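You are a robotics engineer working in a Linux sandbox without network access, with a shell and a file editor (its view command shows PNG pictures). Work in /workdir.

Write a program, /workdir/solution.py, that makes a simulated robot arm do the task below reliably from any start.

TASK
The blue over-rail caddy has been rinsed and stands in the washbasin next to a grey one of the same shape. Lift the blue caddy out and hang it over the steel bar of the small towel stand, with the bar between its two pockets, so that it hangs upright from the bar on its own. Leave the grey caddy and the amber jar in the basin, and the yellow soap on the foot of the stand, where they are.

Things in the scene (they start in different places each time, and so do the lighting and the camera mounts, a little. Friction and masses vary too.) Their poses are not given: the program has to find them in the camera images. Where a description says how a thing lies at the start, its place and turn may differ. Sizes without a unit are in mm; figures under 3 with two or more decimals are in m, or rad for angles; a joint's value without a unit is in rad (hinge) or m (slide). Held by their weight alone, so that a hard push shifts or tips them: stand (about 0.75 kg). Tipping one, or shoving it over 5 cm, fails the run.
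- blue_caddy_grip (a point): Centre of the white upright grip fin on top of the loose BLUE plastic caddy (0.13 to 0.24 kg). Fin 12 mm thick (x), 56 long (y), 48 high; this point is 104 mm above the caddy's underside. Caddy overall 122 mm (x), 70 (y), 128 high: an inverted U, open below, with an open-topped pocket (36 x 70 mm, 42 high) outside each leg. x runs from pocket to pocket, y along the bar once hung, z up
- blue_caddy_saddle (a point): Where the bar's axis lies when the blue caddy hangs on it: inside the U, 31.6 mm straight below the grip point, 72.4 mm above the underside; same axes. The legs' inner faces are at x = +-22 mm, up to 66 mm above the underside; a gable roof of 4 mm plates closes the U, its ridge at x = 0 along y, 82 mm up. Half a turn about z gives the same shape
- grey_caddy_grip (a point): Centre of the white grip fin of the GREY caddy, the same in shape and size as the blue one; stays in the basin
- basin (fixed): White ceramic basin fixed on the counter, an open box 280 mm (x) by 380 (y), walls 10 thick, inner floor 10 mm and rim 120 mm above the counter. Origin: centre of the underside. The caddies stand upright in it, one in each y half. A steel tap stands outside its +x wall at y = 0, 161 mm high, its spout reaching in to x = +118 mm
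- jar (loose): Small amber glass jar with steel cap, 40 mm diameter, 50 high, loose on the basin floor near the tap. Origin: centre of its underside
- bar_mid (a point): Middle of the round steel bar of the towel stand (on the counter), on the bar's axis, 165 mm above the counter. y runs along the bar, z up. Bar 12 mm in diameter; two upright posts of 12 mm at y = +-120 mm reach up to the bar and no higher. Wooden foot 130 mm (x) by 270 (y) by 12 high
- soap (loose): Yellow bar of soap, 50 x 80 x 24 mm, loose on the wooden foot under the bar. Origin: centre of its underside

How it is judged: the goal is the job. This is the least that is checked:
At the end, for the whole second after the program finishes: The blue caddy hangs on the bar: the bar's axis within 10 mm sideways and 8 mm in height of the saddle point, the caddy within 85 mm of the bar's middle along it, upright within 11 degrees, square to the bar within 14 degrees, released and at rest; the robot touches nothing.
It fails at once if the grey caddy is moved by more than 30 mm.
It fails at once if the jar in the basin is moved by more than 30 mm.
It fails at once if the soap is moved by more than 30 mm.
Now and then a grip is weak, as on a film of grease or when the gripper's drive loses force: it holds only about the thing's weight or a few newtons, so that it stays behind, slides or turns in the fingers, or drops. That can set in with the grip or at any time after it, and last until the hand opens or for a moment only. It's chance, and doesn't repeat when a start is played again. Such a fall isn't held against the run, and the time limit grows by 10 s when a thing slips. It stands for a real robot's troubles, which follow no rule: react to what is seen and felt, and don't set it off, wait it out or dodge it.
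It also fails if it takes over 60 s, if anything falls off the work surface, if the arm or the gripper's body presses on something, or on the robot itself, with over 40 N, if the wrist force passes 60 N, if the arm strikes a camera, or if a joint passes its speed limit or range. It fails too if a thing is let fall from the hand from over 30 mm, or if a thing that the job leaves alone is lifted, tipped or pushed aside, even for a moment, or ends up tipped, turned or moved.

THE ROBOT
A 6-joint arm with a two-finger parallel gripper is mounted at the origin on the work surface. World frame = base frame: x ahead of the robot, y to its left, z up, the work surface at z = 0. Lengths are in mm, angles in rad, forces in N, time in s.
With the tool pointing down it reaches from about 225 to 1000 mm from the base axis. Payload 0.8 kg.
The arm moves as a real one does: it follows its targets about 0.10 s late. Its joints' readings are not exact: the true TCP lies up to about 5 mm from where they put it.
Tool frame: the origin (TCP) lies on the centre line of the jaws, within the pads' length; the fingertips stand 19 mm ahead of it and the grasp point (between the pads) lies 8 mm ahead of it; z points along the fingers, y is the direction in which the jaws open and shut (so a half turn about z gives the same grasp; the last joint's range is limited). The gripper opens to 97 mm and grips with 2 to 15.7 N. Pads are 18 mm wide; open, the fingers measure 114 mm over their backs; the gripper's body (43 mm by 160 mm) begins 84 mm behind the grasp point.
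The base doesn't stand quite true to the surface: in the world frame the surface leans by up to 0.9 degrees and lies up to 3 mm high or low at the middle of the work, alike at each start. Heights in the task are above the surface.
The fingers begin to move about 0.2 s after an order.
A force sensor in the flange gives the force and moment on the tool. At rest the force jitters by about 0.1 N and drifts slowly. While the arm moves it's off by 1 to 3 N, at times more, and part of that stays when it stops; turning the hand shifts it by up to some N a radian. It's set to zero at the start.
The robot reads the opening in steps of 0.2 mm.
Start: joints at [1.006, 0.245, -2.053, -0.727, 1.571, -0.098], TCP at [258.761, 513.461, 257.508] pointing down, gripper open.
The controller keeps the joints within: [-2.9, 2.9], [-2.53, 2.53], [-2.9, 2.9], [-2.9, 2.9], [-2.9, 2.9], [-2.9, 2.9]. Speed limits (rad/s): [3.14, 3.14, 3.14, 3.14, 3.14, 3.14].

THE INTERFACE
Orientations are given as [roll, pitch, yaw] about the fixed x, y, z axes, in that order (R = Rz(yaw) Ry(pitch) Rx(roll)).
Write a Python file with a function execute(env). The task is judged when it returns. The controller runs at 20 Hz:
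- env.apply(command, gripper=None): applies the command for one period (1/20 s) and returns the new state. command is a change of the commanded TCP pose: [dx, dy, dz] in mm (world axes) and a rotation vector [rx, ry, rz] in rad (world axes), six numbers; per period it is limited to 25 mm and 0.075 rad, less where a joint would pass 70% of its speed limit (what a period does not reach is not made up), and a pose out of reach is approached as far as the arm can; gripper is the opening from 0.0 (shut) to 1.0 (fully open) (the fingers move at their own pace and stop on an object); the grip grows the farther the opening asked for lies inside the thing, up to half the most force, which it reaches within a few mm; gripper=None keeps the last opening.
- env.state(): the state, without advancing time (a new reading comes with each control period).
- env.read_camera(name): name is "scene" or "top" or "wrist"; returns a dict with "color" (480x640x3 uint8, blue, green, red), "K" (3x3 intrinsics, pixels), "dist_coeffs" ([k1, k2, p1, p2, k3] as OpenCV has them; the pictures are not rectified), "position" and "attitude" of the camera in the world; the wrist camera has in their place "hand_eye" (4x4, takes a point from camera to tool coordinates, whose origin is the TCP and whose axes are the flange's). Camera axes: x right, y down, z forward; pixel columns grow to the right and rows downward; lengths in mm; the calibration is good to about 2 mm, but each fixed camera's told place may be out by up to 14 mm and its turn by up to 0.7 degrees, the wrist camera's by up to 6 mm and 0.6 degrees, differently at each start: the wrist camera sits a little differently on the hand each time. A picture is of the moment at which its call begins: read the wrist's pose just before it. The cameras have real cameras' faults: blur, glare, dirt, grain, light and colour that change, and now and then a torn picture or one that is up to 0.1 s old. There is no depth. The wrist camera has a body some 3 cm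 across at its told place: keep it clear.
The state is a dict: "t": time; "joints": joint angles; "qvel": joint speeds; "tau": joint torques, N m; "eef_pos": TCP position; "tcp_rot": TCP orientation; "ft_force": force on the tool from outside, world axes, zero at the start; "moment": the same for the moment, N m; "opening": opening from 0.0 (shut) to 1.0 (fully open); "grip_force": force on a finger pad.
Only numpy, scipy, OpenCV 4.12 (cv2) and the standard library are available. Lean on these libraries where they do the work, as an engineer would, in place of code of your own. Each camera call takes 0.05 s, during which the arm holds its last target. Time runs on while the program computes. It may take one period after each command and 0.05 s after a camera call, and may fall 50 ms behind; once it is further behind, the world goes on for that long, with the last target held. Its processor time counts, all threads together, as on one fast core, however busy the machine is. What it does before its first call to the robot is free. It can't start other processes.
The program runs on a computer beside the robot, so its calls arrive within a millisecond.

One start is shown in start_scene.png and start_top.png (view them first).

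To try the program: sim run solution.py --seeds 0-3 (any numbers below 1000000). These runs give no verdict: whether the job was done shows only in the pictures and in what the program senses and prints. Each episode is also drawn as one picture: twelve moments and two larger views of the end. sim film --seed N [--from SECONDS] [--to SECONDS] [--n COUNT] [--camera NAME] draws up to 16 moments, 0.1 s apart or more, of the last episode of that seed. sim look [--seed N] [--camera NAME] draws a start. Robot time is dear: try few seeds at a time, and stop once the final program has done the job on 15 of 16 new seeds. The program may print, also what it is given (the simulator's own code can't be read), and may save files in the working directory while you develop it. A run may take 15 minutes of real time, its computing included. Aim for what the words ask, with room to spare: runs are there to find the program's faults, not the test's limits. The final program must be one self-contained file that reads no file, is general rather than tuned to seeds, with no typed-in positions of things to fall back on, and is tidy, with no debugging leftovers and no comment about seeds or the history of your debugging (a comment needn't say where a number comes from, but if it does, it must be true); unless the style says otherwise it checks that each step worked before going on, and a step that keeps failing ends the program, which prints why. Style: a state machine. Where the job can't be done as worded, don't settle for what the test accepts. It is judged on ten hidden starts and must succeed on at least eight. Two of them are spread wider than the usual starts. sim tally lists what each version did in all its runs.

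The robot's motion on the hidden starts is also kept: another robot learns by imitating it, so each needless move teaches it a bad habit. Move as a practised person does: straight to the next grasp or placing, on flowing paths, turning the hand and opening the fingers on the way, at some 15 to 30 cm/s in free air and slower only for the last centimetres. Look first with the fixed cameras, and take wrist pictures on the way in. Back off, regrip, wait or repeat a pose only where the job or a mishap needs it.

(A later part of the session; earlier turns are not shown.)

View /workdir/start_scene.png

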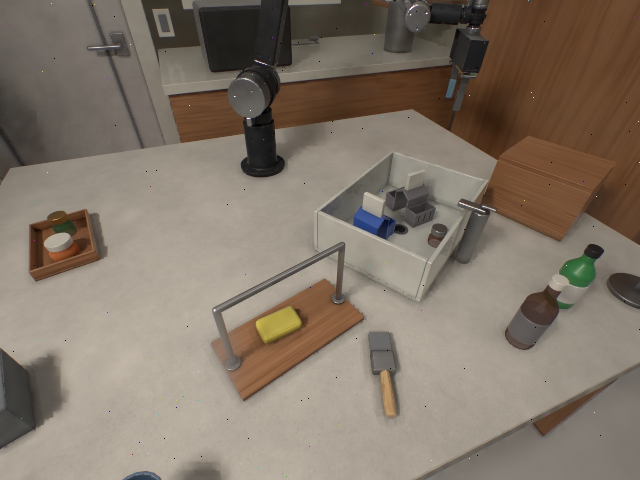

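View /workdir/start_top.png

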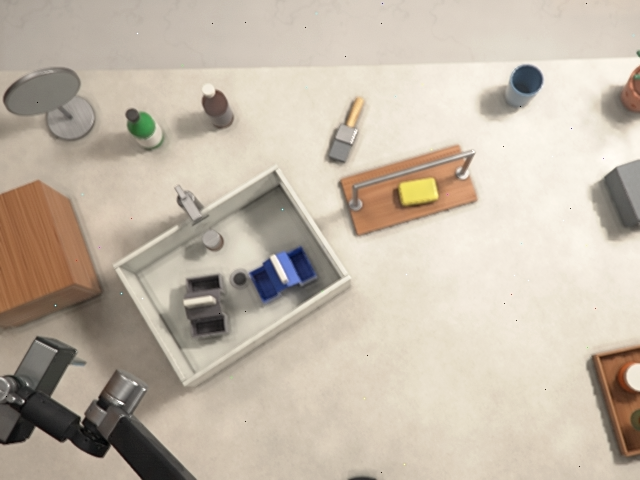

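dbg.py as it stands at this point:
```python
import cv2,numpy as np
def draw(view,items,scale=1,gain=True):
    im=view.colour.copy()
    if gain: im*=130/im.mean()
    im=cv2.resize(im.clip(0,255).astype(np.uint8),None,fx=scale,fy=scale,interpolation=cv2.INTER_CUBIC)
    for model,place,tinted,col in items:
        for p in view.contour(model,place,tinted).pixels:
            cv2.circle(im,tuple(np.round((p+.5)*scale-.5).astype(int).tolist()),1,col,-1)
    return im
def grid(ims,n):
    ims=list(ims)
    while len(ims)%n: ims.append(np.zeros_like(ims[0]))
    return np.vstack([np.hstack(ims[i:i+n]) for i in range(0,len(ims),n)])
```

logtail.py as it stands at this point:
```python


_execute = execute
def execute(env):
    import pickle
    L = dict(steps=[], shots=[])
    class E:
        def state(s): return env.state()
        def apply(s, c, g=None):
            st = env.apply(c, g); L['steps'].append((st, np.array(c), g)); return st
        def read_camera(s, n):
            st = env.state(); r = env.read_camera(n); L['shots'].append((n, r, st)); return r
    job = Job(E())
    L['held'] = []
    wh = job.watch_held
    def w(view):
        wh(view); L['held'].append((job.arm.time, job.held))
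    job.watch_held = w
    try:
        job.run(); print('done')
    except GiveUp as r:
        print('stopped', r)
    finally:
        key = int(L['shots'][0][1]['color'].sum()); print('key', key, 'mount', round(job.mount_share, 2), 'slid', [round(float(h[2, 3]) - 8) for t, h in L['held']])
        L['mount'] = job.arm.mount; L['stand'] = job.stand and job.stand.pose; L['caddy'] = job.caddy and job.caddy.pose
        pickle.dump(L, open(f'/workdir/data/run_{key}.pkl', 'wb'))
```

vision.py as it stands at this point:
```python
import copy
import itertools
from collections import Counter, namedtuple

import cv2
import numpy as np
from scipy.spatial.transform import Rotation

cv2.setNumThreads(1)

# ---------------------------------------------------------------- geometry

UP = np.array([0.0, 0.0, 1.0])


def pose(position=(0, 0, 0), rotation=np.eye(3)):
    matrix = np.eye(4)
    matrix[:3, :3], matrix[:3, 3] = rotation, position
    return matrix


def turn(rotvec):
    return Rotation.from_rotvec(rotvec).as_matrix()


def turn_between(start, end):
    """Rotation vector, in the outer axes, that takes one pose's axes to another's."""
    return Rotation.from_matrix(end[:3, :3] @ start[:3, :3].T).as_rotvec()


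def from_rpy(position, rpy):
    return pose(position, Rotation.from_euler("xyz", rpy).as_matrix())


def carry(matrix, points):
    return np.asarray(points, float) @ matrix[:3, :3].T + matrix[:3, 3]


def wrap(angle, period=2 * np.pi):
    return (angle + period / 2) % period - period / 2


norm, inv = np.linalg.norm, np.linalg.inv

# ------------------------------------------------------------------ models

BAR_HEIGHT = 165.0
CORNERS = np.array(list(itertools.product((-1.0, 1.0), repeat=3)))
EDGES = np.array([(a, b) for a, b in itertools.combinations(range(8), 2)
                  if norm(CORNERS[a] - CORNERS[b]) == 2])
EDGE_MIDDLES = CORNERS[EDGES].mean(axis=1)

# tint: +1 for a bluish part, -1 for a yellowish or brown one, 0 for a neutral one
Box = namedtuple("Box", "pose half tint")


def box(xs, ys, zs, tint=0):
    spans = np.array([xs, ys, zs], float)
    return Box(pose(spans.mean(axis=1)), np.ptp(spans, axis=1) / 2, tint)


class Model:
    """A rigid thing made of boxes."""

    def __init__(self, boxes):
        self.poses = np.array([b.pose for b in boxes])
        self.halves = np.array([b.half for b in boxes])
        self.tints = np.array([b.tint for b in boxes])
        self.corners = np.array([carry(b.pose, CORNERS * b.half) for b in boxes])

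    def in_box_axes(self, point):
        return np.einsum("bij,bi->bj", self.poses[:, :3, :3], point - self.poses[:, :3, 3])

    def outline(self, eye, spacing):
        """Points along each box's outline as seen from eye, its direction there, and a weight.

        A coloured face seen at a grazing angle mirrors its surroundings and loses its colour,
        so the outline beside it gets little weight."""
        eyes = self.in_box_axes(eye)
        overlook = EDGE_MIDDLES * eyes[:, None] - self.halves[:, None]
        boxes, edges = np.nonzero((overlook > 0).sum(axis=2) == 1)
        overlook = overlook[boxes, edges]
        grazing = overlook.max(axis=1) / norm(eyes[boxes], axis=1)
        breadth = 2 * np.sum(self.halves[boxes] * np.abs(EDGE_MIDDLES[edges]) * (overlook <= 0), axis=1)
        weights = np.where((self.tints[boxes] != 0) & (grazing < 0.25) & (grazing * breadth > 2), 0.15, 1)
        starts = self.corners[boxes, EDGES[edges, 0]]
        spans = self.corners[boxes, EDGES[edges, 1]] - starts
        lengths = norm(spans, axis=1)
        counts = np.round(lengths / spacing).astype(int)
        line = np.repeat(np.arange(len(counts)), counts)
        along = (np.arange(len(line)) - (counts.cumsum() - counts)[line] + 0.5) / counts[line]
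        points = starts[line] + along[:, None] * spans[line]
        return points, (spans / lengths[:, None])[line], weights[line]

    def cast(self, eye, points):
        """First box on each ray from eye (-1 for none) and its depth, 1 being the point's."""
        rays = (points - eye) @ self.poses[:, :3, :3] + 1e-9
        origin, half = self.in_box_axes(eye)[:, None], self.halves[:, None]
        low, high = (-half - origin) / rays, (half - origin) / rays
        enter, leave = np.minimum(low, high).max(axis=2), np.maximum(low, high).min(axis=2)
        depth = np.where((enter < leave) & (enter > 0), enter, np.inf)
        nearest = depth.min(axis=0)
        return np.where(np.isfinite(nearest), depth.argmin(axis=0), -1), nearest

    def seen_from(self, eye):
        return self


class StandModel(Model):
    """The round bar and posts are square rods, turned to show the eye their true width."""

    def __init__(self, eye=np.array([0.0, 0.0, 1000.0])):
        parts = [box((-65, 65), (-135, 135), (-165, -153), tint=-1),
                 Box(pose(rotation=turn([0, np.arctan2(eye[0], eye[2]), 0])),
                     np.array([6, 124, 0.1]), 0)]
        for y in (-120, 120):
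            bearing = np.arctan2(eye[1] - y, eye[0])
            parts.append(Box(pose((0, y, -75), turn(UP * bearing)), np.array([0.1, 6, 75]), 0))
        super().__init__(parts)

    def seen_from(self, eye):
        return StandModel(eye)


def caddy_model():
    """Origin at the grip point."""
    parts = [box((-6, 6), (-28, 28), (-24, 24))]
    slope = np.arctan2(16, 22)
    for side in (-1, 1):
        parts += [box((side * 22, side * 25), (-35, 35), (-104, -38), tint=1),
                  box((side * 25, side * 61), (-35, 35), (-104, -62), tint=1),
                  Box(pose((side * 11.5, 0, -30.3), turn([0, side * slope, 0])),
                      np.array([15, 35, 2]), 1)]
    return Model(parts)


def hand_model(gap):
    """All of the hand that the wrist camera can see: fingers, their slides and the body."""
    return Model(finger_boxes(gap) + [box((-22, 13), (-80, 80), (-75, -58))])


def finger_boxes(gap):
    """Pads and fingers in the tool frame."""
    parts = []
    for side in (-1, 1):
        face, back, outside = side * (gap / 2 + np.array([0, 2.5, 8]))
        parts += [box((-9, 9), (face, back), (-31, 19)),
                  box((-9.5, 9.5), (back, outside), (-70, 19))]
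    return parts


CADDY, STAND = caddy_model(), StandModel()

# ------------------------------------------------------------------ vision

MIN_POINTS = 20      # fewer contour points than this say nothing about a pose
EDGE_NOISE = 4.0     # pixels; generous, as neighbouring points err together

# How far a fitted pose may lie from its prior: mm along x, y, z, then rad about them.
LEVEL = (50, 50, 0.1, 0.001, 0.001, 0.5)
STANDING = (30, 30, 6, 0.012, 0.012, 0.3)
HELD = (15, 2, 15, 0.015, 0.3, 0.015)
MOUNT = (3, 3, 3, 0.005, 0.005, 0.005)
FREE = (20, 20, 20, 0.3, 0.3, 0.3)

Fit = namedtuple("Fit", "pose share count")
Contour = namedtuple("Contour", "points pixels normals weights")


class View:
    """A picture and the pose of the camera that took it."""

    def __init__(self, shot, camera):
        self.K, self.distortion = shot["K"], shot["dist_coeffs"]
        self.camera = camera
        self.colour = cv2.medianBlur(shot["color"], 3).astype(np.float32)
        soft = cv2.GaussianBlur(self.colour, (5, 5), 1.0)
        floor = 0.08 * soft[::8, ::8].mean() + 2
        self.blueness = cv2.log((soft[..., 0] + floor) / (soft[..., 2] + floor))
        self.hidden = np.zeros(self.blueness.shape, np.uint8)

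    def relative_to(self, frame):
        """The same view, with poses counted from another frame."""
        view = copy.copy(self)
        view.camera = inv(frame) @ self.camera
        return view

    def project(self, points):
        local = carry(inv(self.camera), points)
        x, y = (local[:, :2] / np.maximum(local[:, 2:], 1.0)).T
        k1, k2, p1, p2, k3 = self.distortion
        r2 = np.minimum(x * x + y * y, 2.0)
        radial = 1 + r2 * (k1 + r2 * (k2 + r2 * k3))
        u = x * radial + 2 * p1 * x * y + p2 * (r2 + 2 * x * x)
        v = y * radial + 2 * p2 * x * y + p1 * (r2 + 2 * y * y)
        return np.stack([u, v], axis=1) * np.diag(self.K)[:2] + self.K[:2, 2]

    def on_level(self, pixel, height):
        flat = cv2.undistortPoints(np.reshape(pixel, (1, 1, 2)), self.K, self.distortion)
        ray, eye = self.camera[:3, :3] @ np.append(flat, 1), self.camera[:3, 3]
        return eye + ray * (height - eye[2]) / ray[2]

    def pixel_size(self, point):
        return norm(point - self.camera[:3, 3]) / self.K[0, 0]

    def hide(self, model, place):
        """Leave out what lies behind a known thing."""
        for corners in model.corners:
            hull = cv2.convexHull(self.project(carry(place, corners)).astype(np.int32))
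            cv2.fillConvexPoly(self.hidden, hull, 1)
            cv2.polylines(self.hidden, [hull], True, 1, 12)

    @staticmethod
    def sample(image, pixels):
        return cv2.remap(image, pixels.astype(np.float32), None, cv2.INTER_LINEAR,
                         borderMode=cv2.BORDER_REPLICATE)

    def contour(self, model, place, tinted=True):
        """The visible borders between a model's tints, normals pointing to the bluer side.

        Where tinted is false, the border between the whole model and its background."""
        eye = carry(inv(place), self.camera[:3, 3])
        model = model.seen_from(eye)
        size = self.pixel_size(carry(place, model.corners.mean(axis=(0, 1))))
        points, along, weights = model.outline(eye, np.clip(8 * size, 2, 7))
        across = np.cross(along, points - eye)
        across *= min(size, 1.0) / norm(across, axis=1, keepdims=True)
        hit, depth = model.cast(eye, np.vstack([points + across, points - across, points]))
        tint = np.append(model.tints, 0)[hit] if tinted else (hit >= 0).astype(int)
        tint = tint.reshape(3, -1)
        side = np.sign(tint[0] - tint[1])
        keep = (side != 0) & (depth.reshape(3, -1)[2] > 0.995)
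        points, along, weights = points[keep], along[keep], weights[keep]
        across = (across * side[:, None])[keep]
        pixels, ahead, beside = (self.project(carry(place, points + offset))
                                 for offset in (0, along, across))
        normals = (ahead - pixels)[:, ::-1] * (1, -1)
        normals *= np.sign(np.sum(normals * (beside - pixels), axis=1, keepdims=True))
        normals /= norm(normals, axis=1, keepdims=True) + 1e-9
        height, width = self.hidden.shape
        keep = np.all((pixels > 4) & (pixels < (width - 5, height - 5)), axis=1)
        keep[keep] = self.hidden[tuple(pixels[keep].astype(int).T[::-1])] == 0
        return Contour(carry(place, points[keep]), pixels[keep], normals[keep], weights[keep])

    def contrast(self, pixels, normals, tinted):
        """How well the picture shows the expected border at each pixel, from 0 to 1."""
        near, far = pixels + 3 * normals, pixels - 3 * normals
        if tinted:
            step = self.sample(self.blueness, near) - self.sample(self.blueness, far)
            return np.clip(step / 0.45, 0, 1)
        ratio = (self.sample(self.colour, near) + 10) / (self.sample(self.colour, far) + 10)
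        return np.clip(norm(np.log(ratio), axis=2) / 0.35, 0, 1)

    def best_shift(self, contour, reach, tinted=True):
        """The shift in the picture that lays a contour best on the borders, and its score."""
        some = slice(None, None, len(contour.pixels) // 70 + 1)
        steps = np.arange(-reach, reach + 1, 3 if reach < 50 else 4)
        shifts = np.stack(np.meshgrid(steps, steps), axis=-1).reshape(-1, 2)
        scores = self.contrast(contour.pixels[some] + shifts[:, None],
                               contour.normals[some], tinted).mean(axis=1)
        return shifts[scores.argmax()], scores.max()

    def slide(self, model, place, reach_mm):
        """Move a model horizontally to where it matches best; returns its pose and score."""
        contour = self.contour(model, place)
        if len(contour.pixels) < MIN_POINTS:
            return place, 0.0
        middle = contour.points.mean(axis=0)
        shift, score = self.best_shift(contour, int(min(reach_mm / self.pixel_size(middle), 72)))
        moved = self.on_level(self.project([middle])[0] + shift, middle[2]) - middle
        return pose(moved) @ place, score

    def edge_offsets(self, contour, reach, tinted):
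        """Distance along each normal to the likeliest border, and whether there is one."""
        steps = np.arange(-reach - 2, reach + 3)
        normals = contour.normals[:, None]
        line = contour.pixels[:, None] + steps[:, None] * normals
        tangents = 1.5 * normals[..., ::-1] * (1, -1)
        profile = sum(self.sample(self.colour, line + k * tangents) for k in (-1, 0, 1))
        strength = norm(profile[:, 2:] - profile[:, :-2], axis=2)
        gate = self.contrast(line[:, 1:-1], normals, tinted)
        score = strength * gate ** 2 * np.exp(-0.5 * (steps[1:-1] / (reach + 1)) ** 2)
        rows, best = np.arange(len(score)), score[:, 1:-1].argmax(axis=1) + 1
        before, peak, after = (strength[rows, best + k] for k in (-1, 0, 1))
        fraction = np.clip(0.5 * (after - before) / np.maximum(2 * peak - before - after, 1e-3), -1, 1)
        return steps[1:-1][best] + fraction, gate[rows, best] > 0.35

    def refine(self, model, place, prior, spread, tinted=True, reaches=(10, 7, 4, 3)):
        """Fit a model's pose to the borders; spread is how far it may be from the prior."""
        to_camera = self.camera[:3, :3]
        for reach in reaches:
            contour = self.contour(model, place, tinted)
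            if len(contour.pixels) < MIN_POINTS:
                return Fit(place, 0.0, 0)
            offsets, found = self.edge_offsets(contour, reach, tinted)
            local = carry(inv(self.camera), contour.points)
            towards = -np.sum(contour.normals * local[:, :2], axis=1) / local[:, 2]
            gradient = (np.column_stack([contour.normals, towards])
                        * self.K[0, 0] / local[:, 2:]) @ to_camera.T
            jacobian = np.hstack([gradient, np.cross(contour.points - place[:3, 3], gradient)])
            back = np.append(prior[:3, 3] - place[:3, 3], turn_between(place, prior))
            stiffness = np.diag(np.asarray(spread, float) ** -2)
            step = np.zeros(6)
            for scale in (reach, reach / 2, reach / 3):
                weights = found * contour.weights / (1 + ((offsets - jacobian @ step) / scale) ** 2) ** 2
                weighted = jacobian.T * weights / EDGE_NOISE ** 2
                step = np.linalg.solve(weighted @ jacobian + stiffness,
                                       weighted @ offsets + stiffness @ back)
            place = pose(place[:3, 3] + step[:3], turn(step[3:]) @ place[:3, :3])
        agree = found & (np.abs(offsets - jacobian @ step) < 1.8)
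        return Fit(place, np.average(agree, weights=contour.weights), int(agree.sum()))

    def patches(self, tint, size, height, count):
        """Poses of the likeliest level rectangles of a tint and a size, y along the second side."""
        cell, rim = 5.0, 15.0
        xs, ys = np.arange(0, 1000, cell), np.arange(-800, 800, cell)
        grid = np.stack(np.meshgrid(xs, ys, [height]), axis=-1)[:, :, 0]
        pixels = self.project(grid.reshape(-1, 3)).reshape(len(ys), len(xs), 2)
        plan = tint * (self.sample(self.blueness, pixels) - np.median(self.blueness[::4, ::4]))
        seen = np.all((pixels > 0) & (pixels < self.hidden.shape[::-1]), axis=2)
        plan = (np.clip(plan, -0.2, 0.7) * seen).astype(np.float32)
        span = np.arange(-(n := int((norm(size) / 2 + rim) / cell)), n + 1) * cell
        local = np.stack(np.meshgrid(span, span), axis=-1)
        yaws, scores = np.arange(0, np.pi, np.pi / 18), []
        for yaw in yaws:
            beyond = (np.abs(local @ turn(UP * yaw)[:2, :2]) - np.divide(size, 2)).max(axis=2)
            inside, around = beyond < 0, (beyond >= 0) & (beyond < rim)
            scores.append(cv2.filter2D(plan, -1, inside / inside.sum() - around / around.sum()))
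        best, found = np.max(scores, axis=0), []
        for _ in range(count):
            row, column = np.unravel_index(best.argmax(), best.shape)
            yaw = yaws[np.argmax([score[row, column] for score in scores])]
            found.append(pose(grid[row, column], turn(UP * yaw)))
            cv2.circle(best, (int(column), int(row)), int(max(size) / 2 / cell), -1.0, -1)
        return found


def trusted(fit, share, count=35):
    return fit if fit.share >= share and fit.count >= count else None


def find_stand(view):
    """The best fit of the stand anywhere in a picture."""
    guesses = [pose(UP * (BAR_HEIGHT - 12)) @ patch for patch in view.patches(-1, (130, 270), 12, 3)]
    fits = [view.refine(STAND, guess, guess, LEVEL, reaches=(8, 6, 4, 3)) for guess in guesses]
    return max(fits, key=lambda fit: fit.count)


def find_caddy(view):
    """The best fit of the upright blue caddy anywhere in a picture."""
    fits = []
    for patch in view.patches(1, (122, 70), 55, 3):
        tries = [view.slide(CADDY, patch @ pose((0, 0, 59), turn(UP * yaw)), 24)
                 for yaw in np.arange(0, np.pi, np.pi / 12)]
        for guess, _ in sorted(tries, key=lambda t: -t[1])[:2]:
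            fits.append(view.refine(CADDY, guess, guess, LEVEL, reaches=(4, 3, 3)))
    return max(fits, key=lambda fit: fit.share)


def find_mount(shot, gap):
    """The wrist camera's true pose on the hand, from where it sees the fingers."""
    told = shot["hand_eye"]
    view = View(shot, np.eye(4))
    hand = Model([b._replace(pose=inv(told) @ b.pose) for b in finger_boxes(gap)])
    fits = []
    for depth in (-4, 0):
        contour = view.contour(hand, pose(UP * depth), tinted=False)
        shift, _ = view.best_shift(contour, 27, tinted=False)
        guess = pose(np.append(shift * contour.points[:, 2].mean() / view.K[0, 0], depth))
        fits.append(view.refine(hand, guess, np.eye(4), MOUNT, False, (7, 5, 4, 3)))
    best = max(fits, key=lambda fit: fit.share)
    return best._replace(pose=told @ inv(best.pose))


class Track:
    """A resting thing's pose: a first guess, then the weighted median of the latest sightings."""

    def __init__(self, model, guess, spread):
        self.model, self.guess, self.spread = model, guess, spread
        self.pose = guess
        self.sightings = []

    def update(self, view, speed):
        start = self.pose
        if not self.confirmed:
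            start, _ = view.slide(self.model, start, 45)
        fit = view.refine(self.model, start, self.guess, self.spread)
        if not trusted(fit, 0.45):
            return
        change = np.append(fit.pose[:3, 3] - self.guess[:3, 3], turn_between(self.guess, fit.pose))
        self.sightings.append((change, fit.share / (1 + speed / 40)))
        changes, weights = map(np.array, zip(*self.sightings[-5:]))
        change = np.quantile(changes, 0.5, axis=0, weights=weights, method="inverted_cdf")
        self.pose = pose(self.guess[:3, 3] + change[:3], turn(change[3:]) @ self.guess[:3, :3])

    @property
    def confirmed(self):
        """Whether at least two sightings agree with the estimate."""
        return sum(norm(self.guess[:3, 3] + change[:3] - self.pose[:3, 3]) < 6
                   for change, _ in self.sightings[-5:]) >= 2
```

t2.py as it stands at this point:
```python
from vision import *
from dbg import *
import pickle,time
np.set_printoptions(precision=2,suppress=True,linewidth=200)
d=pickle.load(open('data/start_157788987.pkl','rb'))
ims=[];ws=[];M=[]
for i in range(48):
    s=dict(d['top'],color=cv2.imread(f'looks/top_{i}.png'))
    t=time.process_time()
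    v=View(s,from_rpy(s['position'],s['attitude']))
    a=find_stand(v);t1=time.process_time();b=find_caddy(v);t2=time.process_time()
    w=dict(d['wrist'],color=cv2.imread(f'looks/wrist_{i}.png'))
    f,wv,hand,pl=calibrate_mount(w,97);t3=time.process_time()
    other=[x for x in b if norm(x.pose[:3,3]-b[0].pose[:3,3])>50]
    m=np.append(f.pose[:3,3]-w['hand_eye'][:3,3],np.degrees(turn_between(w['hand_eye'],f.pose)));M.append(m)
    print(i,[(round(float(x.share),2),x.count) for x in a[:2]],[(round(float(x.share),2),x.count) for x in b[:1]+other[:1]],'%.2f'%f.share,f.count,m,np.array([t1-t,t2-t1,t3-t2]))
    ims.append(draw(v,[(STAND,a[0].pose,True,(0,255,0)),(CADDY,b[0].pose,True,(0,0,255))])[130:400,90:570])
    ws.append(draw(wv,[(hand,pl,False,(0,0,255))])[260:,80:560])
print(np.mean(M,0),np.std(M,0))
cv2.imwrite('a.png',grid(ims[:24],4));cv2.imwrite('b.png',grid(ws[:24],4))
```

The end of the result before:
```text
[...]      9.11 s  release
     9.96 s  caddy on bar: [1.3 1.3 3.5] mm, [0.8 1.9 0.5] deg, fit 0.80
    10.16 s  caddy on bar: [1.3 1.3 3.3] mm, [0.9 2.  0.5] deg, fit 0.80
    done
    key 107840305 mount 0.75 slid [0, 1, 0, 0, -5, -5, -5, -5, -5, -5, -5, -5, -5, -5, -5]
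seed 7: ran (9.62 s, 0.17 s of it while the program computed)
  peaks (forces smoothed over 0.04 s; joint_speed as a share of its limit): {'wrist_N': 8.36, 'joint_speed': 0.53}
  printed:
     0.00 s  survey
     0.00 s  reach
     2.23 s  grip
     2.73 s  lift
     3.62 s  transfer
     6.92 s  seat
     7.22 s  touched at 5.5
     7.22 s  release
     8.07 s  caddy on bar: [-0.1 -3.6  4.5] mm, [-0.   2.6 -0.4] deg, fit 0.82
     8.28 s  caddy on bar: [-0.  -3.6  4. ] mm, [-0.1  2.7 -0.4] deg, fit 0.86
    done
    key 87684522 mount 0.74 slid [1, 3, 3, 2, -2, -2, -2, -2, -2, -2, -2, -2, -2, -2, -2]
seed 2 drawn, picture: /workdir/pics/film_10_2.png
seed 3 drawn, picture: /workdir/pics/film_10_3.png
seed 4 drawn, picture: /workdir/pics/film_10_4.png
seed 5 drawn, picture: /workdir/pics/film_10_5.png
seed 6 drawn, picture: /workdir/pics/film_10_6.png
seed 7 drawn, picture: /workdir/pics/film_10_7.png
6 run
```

```bash
cd /workdir; cat > t6.py <<'E'
exec(open('vision.py').read()+open('task.py').read())
from dbg import *
import pickle,sys,glob
np.set_printoptions(precision=1,suppress=True,linewidth=200)
ims=[];ims2=[]
for key in (97115709,78925706,97053946,63779460,107840305,87684522):
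  L=pickle.load(open(f'data/run_{key}.pkl','rb'))
  Z=[];S=[];C=[];worst=None
  tt=[st for st,c,g in L['steps'] if g==0][-1];tz=tt['eef_pos'][2]; seen=False
  for n,shot,st in L['shots'][2:]:
    tool=from_rpy(st['eef_pos'],st['tcp_rot']);v=View(shot,tool@L['mount']);v.hide(hand_model(st['opening']*97),tool)
    if st['opening']*97<15:
        seen=True
        f=v.relative_to(tool).refine(CADDY,inv(GRASP),inv(GRASP),HELD);Z.append((f.pose[2,3]-8,f.share))
        if len(Z)==3: ims.append(draw(v,[(CADDY,tool@f.pose,True,(0,0,255))],2)[320:800,340:980])
        if norm(tool[:2,3]-L['stand'][:2,3])<20:
            v.hide(CADDY,tool@f.pose);pr=L['stand'].copy();pr[2,3]=165
            g=v.refine(STAND,L['stand'],pr,STANDING);S.append((g.pose[2,3]-(tz-f.pose[2,3]-31.6),g.share,g.pose[2,3]));last=draw(v,[(STAND,g.pose,True,(0,255,0))],2)[:480,340:980]
    elif not seen and norm(tool[:2,3]-L['caddy'][:2,3])<40:
        pr=L['caddy'].copy();pr[2,3]=114
        g=v.refine(CADDY,L['caddy'],pr,STANDING);C.append(g.pose[2,3])
  ims2.append(last)
  gz=[st for st,c,g in L['steps'] if st['grip_force']>1][0]['eef_pos'][2]
  print(key,'held',np.array(Z)[:,0],'%.2f'%np.array(Z)[:,1].mean(),'\n   bar err',np.array(S)[:,0],'%.2f'%np.array(S)[:,1].mean(),'true %.1f'%(tz-f.pose[2,3]-31.6),L['stand'][:2,3],'\n   caddy err',np.array(C)-(gz-f.pose[2,3]),'true %.1f'%(gz-f.pose[2,3]),L['caddy'][:2,3])
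cv2.imwrite('a.png',grid(ims+ims2,3))
E
python3 t6.py
```

View /workdir/a.png

```text
97115709 held [-2.8 -3.1 -3.  -3.2 -3.3 -3.2 -3.2 -3.1 -3.1 -3.1 -3.2 -3.1 -3.  -2.8] 0.85 
   bar err [-1.5 -1.6 -1.6 -2.4 -1.7] 0.90 true 167.7 [481.3 138.3] 
   caddy err [-6.4 -4.9 -3.7 -4.7] true 120.1 [ 545.9 -358.1]
78925706 held [ 0.2 -1.9 -2.3  1.8 -2.8 -2.7 -2.6 -2.6 -2.6 -2.6 -2.6 -2.6 -2.5 -2.4 -2.3] 0.86 
   bar err [-2.7 -3.2 -2.3 -2.4 -1.7 -1.2] 0.88 true 171.0 [ 546.2 -254.5] 
   caddy err [-3.4 -5.4 -4.3 -3. ] true 116.2 [499.5 198.7]
97053946 held [ 0.3  4.   8.3  7.3  1.6 -0.7 -3.4 -2.9 -3.2 -3.2 -3.1 -3.  -2.9 -2.8] 0.79 
   bar err [ 3.1  3.3  3.9 -1.1 -0.3] 0.89 true 164.7 [654.9 112.9] 
   caddy err [-5.2 -5.2 -4.6 -3.8] true 117.9 [ 521.4 -307.5]
63779460 held [ 6.   5.4  4.2  3.8 -0.9 -1.  -1.  -1.  -0.8 -1.  -1.  -1.  -0.9 -0.9 -0.8 -0.7] 0.84 
   bar err [-4.8 -5.  -3.2 -1.1  0.7] 0.72 true 170.5 [ 553.2 -287.1] 
   caddy err [-1.5 -3.9 -0.1 -0.4 -2.4] true 114.5 [417.4 376.7]
107840305 held [ 0.1  0.5  0.3 -0.  -5.  -4.9 -4.9 -4.9 -4.9 -4.9 -4.8 -4.8 -4.7 -4.7 -4.6] 0.79 
   bar err [-4.4 -4.2 -4.9 -4.9 -2.8] 0.76 true 167.9 [539.4 296.8] 
   caddy err [-7.3 -6.8 -5.8 -4.8] true 120.4 [ 573.8 -220. ]
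87684522 held [ 1.2  3.1  2.7  2.2 -2.4 -2.2 -2.3 -2.2 -2.2 -2.1 -2.2 -2.2 -2.1 -2.  -1.8] 0.84 
   bar err [-5.7 -6.  -5.4 -4. ] 0.74 true 170.0 [ 645.  -228.6] 
   caddy err [-3.  -6.5 -2.3 -3. ] true 115.3 [389.6 358.5]
```

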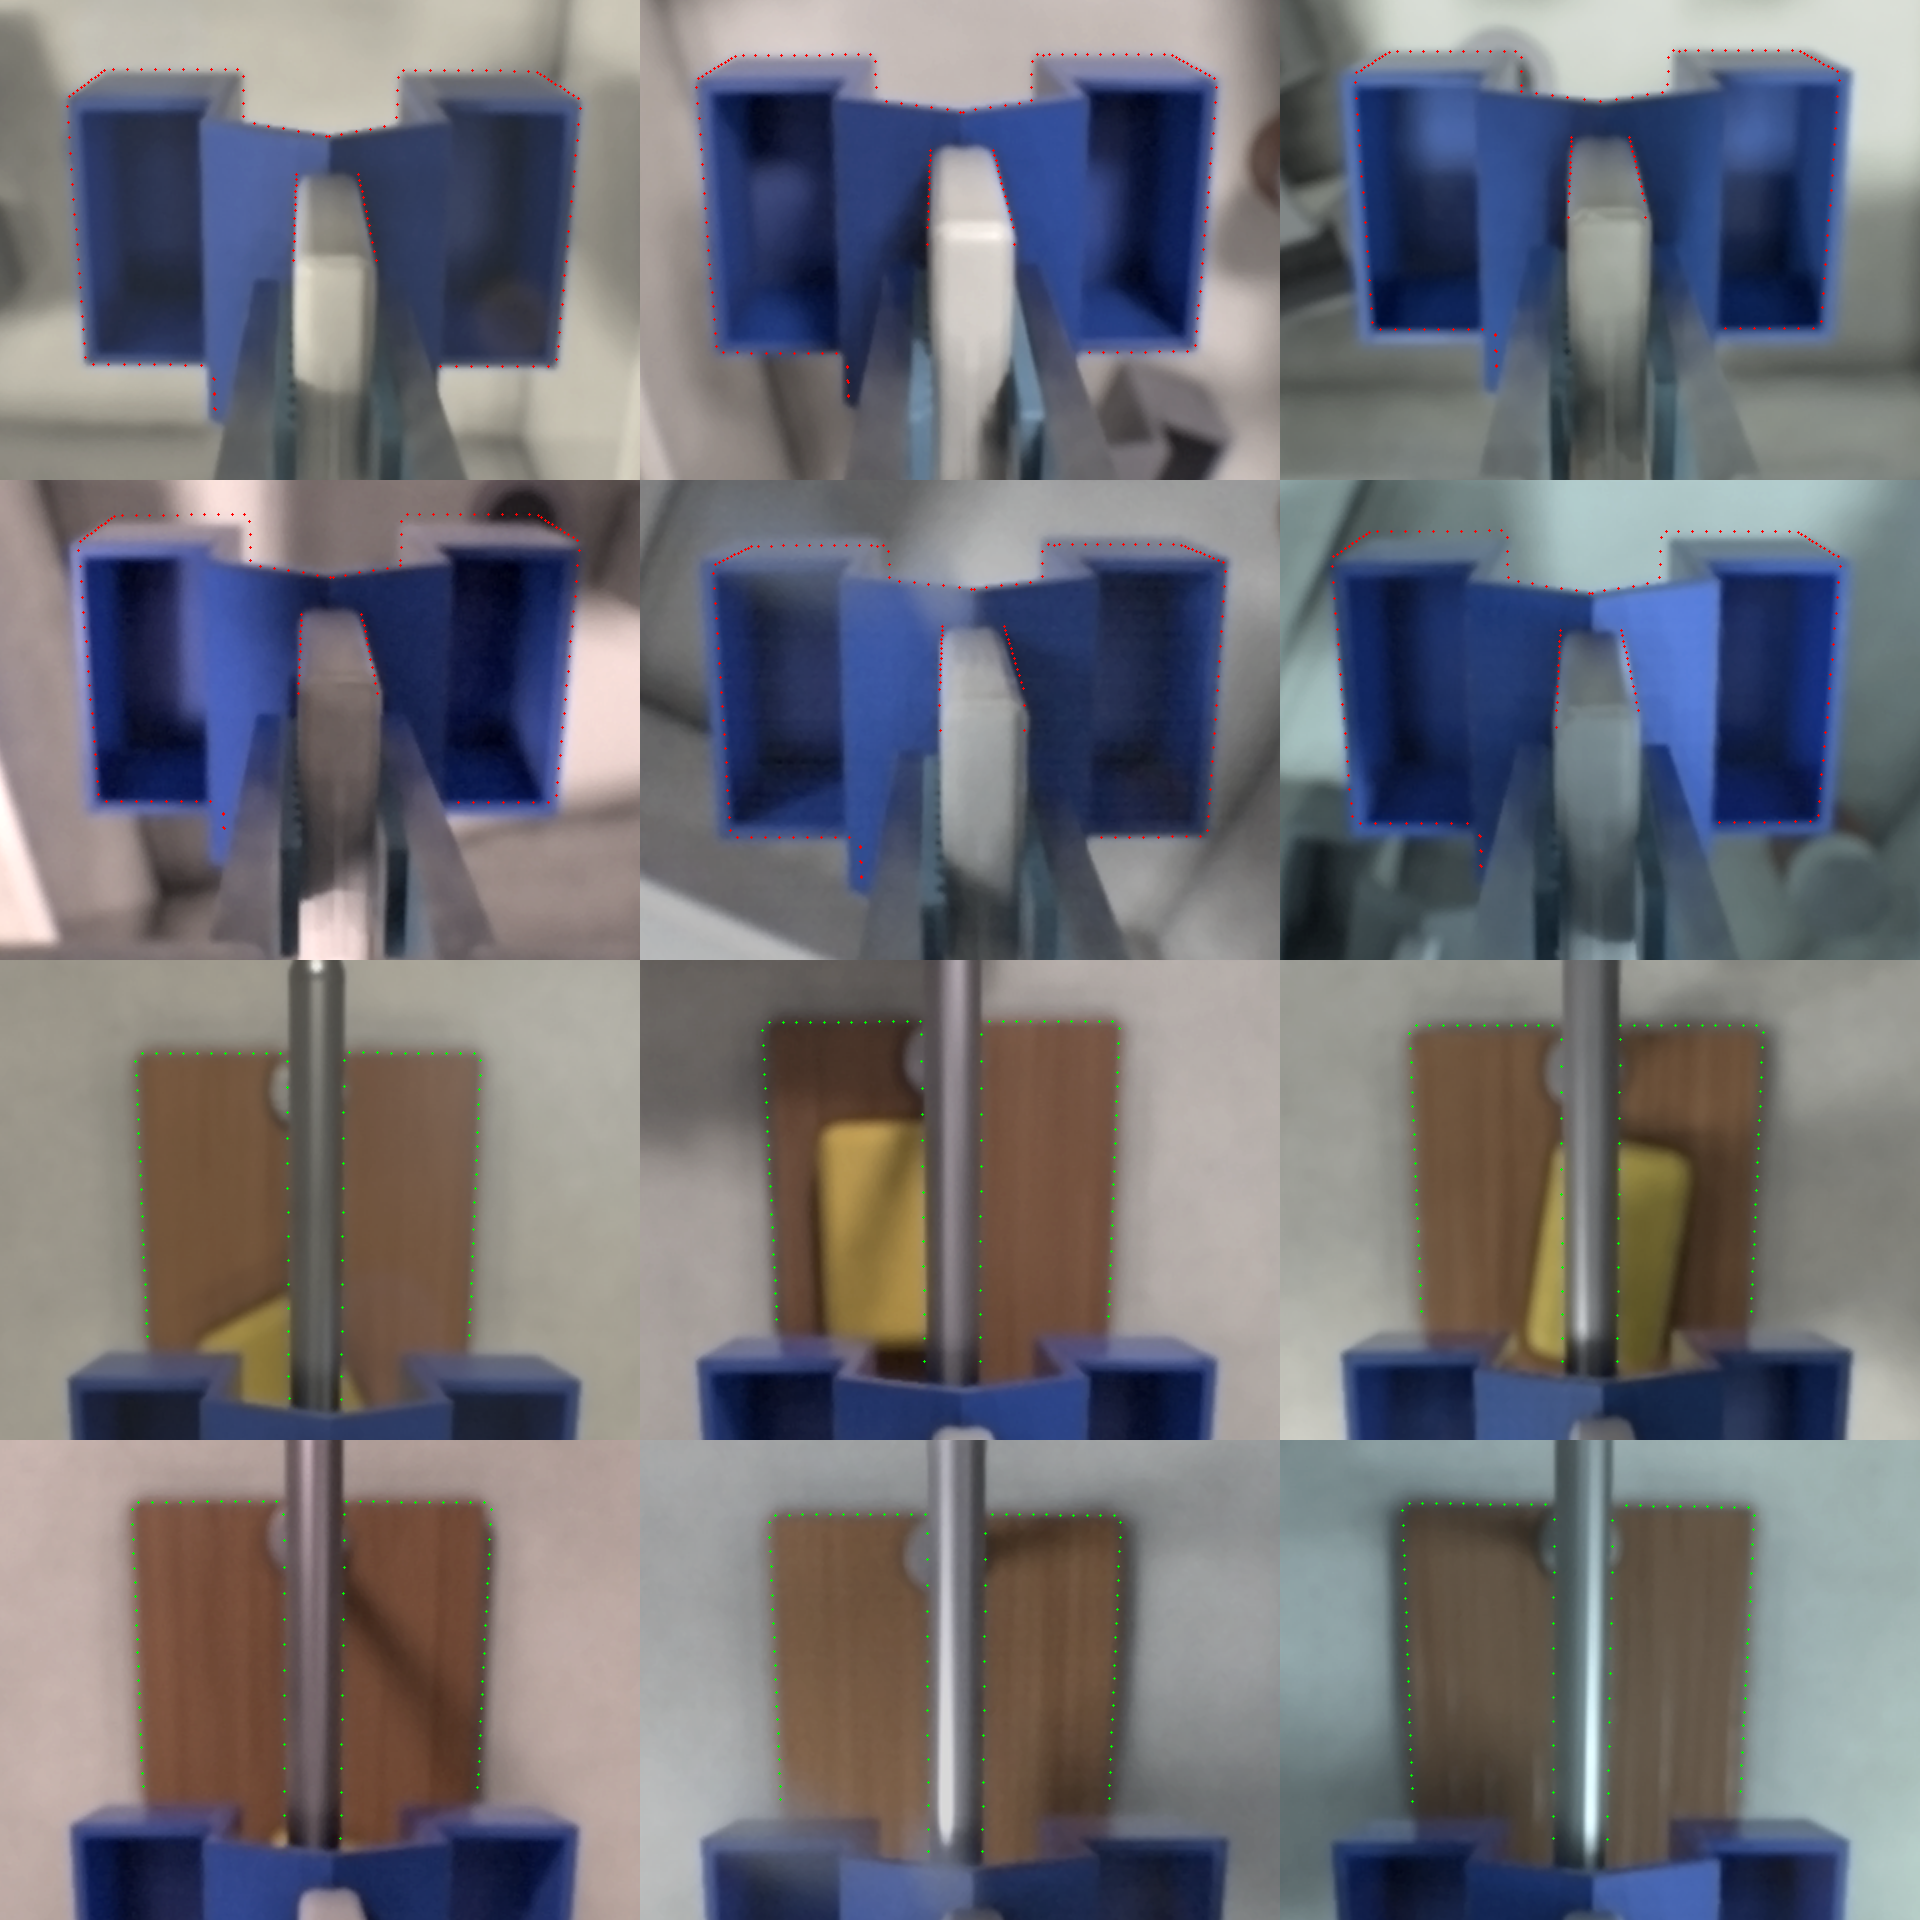

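```bash
cd /workdir; python3 - <<'E'
s=open('vision.py').read()
s=s.replace('''        self.hidden = np.zeros''','''        self.blueness -= (cast := np.median(self.blueness[::8, ::8]))
        self.blue_minus_red = np.array([1, 0, -np.exp(cast)])
        self.hidden = np.zeros''')
s=s.replace('''        strength = norm(profile[:, 2:] - profile[:, :-2], axis=2)
''','''        slope = profile[:, 2:] - profile[:, :-2]
        strength = slope @ self.blue_minus_red if tinted else norm(slope, axis=2)
''')
s=s.replace("tint * (self.sample(self.blueness, pixels) - np.median(self.blueness[::4, ::4]))","tint * self.sample(self.blueness, pixels)")
open('vision.py','w').write(s)
E
python3 t6.py
cat > t2.py <<'E'
from vision import *
import pickle
np.set_printoptions(precision=2,suppress=True,linewidth=200)
d=pickle.load(open('data/start_157788987.pkl','rb'))
R=[]
for i in range(48):
    s=dict(d['top'],color=cv2.imread(f'looks/top_{i}.png'))
    v=View(s,from_rpy(s['position'],s['attitude']))
    a=find_stand(v);b=find_caddy(v)
    f=find_mount(dict(d['wrist'],color=cv2.imread(f'looks/wrist_{i}.png')),97)
    R.append([a.share,a.count,b.share,b.count,f.share])
print(np.sort(R,0)[:8].T,np.argsort(R,0)[:3].T)
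E
python3 t2.py
```

```text
97115709 held [-4.1 -4.  -3.1 -3.  -3.  -2.7 -3.6 -2.6 -4.4 -2.9 -4.8 -2.7 -3.6 -3.3] 0.84 
   bar err [-6.3 -8.3 -6.  -6.9 -5.5] 0.91 true 168.2 [481.3 138.3] 
   caddy err [-3.4 -3.6 -2.3 -0.8] true 120.6 [ 545.9 -358.1]
78925706 held [-2.8 -3.1 -3.2 -2.9 -2.7 -3.1 -3.  -3.  -3.1 -2.8 -2.8 -3.3 -2.8 -3.5 -3.3] 0.88 
   bar err [-6.1 -6.4 -6.7 -6.4 -6.8 -5.9] 0.90 true 172.0 [ 546.2 -254.5] 
   caddy err [-0.7 -0.8 -0.1 -0.5] true 117.2 [499.5 198.7]
97053946 held [-3.9 -4.1 -4.  -3.9 -3.4 -3.7 -3.6 -3.8 -3.6 -3.4 -3.2 -3.1 -2.8 -2.8] 0.83 
   bar err [-3.5 -3.1 -3.3 -3.5 -3.2] 0.87 true 164.7 [654.9 112.9] 
   caddy err [-0.5 -1.1 -0.3 -0.3] true 117.9 [ 521.4 -307.5]
63779460 held [ 1.9  1.4  0.1  0.2  0.2 -1.6 -0.8 -2.3 -1.9 -1.8 -1.7 -1.3 -1.  -1.1 -1.2 -1.4] 0.82 
   bar err [-5.3 -5.6 -6.1 -4.7 -4. ] 0.86 true 171.2 [ 553.2 -287.1] 
   caddy err [ 1.4  1.1  1.3  1.  -1.7] true 115.2 [417.4 376.7]
107840305 held [-5.2 -5.4 -5.  -5.1 -5.3 -5.  -5.4 -5.2 -5.2 -5.2 -5.1 -5.3 -4.9 -5.4 -4.9] 0.82 
   bar err [-4.9 -5.1 -4.7 -5.8 -4.3] 0.87 true 168.2 [539.4 296.8] 
   caddy err [-3.2 -3.1 -1.6 -1.4] true 120.7 [ 573.8 -220. ]
87684522 held [-1.8 -2.5 -2.6 -2.9 -2.6 -2.6 -2.6 -2.5 -2.5 -2.4 -2.5 -2.4 -2.4 -2.4 -2.2] 0.86 
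   bar err [-6.6 -7.8 -8.1 -6.1] 0.93 true 170.3 [ 645.  -228.6] 
   caddy err [-1.  -5.7 -0.7 -0.6] true 115.7 [389.6 358.5]
[[  0.6    0.62   0.65   0.65   0.67   0.68   0.69   0.69]
 [136.   147.   150.   155.   160.   162.   162.   162.  ]
 [  0.8    0.83   0.83   0.86   0.86   0.87   0.87   0.88]
 [ 78.    87.    87.    88.    88.    89.    89.    90.  ]
 [  0.66   0.68   0.68   0.69   0.74   0.74   0.75   0.75]] [[16 25 22]
 [16 22  9]
 [37 11 17]
 [ 9  2 10]
 [41 44 23]]
```

```bash
cd /workdir; python3 - <<'E'
s=open('vision.py').read()
s=s.replace("parts = [box((-65, 65), (-135, 135), (-165, -153), tint=-1),","# The foot's colour ends about a millimetre short of its edges in the pictures.\n        parts = [box((-64, 64), (-134, 134), (-165, -153), tint=-1),")
open('vision.py','w').write(s)
E
cat > t7.py <<'E'
from vision import *
import pickle
np.set_printoptions(precision=2,suppress=True,linewidth=200)
d=pickle.load(open('data/start_157788987.pkl','rb'))
R=[]
for i in range(48):
    im=cv2.imread(f'looks/top_{i}.png');s=dict(d['top'],color=im)
    v=View(s,from_rpy(s['position'],s['attitude']))
    a=find_stand(v);b=find_caddy(v)
    v.hide(CADDY,b.pose);v.hide(STAND,a.pose);im[v.hidden>0]=np.median(im,(0,1))
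    v=View(s,from_rpy(s['position'],s['attitude']))
    a=find_stand(v);b=find_caddy(v)
    R.append([a.share,a.count,b.share,b.count])
print(np.sort(R,0)[-8:].T)
for k in (157788987,104719062):
    d=pickle.load(open(f'data/start_{k}.pkl','rb'))
    for n in('top','scene'):
        s=d[n];v=View(s,from_rpy(s['position'],s['attitude']))
        for f in find_stand(v),find_caddy(v): print(n,f.pose[:3,3],np.degrees(np.arctan2(f.pose[1,0],f.pose[0,0]))%180,f.share,f.count)
E
python3 t7.py; cat vision.py task.py logtail.py > dev.py; sim run dev.py --seeds 8-15 | grep -v -e survey -e 'drawn'
```

```text
[[ 0.5   0.5   0.51  0.52  0.52  0.53  0.54  0.54]
 [49.   50.   53.   53.   53.   56.   56.   60.  ]
 [ 0.3   0.3   0.31  0.31  0.32  0.37  0.4   0.9 ]
 [34.   34.   35.   36.   36.   37.   38.   40.  ]]
top [586.81 312.57 165.  ] 26.662273786489138 0.7190821256038648 182
top [ 503.81 -104.29  114.  ] 6.452712054647549 0.9396698918611269 114
scene [564.11 320.85 165.  ] 26.88443599892585 0.8956294846705806 139
scene [ 472.56 -102.82  114.  ] 6.991163464001431 0.6995670995670994 54
top [ 508.22 -131.56  165.  ] 5.275335033554852 0.819432502149613 194
top [429.73 251.4  114.  ] 94.42544191187248 0.9014869888475835 94
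scene [ 527.51 -157.42  165.  ] 5.23257625508961 0.8759124087591241 120
scene [448.72 223.75 114.  ] 95.23798184606585 0.5789473684210527 44
seed 8: ran (11.13 s, 0.18 s of it while the program computed)
  peaks (forces smoothed over 0.04 s; joint_speed as a share of its limit): {'wrist_N': 6.84, 'joint_speed': 0.29}
  printed:
     0.00 s  reach
     4.03 s  grip
     4.53 s  lift
     5.43 s  transfer
     8.23 s  seat
     8.73 s  touched at 0.7
     8.73 s  release
     9.58 s  caddy on bar: [-0.2  1.8  4.2] mm, [0.6 2.3 0. ] deg, fit 0.87
     9.78 s  caddy on bar: [-0.2  2.   1.3] mm, [ 1.   2.2 -0.1] deg, fit 0.81
    done
    key 97367225 mount 0.85 slid [-1, -2, -2, -2, -1, -1, 0, 0, 0, 0, 0, 1, 0, 1]
seed 9: ran (9.96 s, 0.21 s of it while the program computed)
  peaks (forces smoothed over 0.04 s; joint_speed as a share of its limit): {'wrist_N': 6.44, 'joint_speed': 0.27}
  printed:
     0.00 s  reach
     3.36 s  grip
     3.86 s  lift
     4.76 s  transfer
     7.21 s  seat
     7.56 s  touched at 3.6
     7.56 s  release
     8.41 s  caddy on bar: [-0.4  3.   3. ] mm, [1.3 0.1 0.2] deg, fit 0.84
     8.61 s  caddy on bar: [-0.4  3.4  3.3] mm, [1.5 0.2 0.2] deg, fit 0.83
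    done
    key 99628523 mount 0.94 slid [0, 0, 0, -1, 0, -1, 0, 0, 0, 0, 0, -1, -1]
seed 10: ran (11.89 s, 0.19 s of it while the program computed)
  peaks (forces smoothed over 0.04 s; joint_speed as a share of its limit): {'wrist_N': 4.52, 'joint_speed': 0.52}
  printed:
     0.00 s  reach
     4.64 s  grip
     5.14 s  lift
     6.04 s  transfer
     9.04 s  seat
     9.49 s  touched at 1.0
     9.49 s  release
    10.34 s  caddy on bar: [ 0.2 -0.1  0.8] mm, [0.5 1.7 0.1] deg, fit 0.92
    10.54 s  caddy on bar: [ 0.6 -0.1  2.5] mm, [0.4 1.7 0.2] deg, fit 0.89
    done
    key 108763448 mount 0.85 slid [0, 0, 0, 0, 0, 0, 0, 0, 0, 0, 0, 0, -1, -1]
seed 11: ran (11.67 s, 0.17 s of it while the program computed)
  peaks (forces smoothed over 0.04 s; joint_speed as a share of its limit): {'wrist_N': 6.84, 'joint_speed': 0.25}
  printed:
     0.00 s  reach
     4.42 s  grip
     4.92 s  lift
     5.83 s  transfer
     8.72 s  seat
     9.28 s  touched at 1.5
     9.28 s  release
    10.12 s  caddy on bar: [-0.6  2.1  0.4] mm, [0.3 2.1 0.3] deg, fit 0.82
    10.32 s  caddy on bar: [-0.4  2.2  0.6] mm, [0.1 2.2 0.1] deg, fit 0.81
    done
    key 109240595 mount 0.85 slid [0, -1, 0, 0, 1, 0, 3, 3, 3, 3, 3, 3, 3, 3]
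seed 12: ran (9.76 s, 0.16 s of it while the program computed)
  peaks (forces smoothed over 0.04 s; joint_speed as a share of its limit): {'wrist_N': 8.0, 'joint_speed': 0.58}
  printed:
     0.00 s  reach
     2.51 s  grip
     3.01 s  lift
     3.96 s  transfer
     7.01 s  seat
     7.36 s  touched at 3.6
     7.36 s  release
     8.21 s  caddy on bar: [2.7 0.1 4.3] mm, [-0.3  0.2  0.5] deg, fit 0.83
     8.41 s  caddy on bar: [2.7 0.1 4.6] mm, [-0.2  0.2  0.4] deg, fit 0.86
    done
    key 66719224 mount 0.84 slid [1, 0, 0, 0, 0, 0, 0, 0, 0, 0, 0, 0, 0, 0, 0]
seed 13: ran (9.55 s, 0.15 s of it while the program computed)
  peaks (forces smoothed over 0.04 s; joint_speed as a share of its limit): {'wrist_N': 3.77, 'joint_speed': 0.54}
  printed:
     0.00 s  reach
     2.25 s  grip
     2.75 s  lift
     3.65 s  transfer
     6.85 s  seat
     7.15 s  touched at 3.5
     7.15 s  release
     8.00 s  caddy on bar: [-0.2  0.5  3.8] mm, [0.6 0.9 0.3] deg, fit 0.91
     8.20 s  caddy on bar: [-0.1  0.8  4. ] mm, [0.5 1.1 0.6] deg, fit 0.91
    done
    key 98790847 mount 0.9 slid [1, 0, 0, 0, 0, 0, 0, 0, 0, 0, 0, 0, 0, 0, 0]
seed 14: ran (10.39 s, 0.14 s of it while the program computed)
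  peaks (forces smoothed over 0.04 s; joint_speed as a share of its limit): {'wrist_N': 6.86, 'joint_speed': 0.28}
  printed:
     0.00 s  reach
     2.69 s  grip
     3.19 s  lift
     4.09 s  transfer
     7.39 s  seat
     7.99 s  touched at 2.1
     7.99 s  release
     8.84 s  caddy on bar: [0.3 1.5 1.7] mm, [ 1.2 -1.8  0.2] deg, fit 0.89
     9.04 s  caddy on bar: [0.1 1.7 1.9] mm, [ 1.  -1.7  0.1] deg, fit 0.85
    done
    key 95661255 mount 0.87 slid [1, 1, 1, 1, 1, 1, 1, 1, 1, 1, 1, 1, 1, 1, 1]
seed 15: ran (11.73 s, 0.13 s of it while the program computed)
  peaks (forces smoothed over 0.04 s; joint_speed as a share of its limit): {'wrist_N': 5.39, 'joint_speed': 0.28}
  printed:
     0.00 s  reach
     4.38 s  grip
     4.88 s  lift
     5.78 s  transfer
     8.98 s  seat
     9.33 s  touched at 3.4
     9.33 s  release
    10.18 s  caddy on bar: [1.3 1.2 3. ] mm, [-0.   0.   0.3] deg, fit 0.84
    10.38 s  caddy on bar: [1.4 1.1 3. ] mm, [-0.2  0.   0.2] deg, fit 0.84
    done
    key 116669526 mount 0.68 slid [1, 0, 1, 1, 1, 1, 0, 0, 0, 0, 0, 0, 0, 0, 0]
8 run
```

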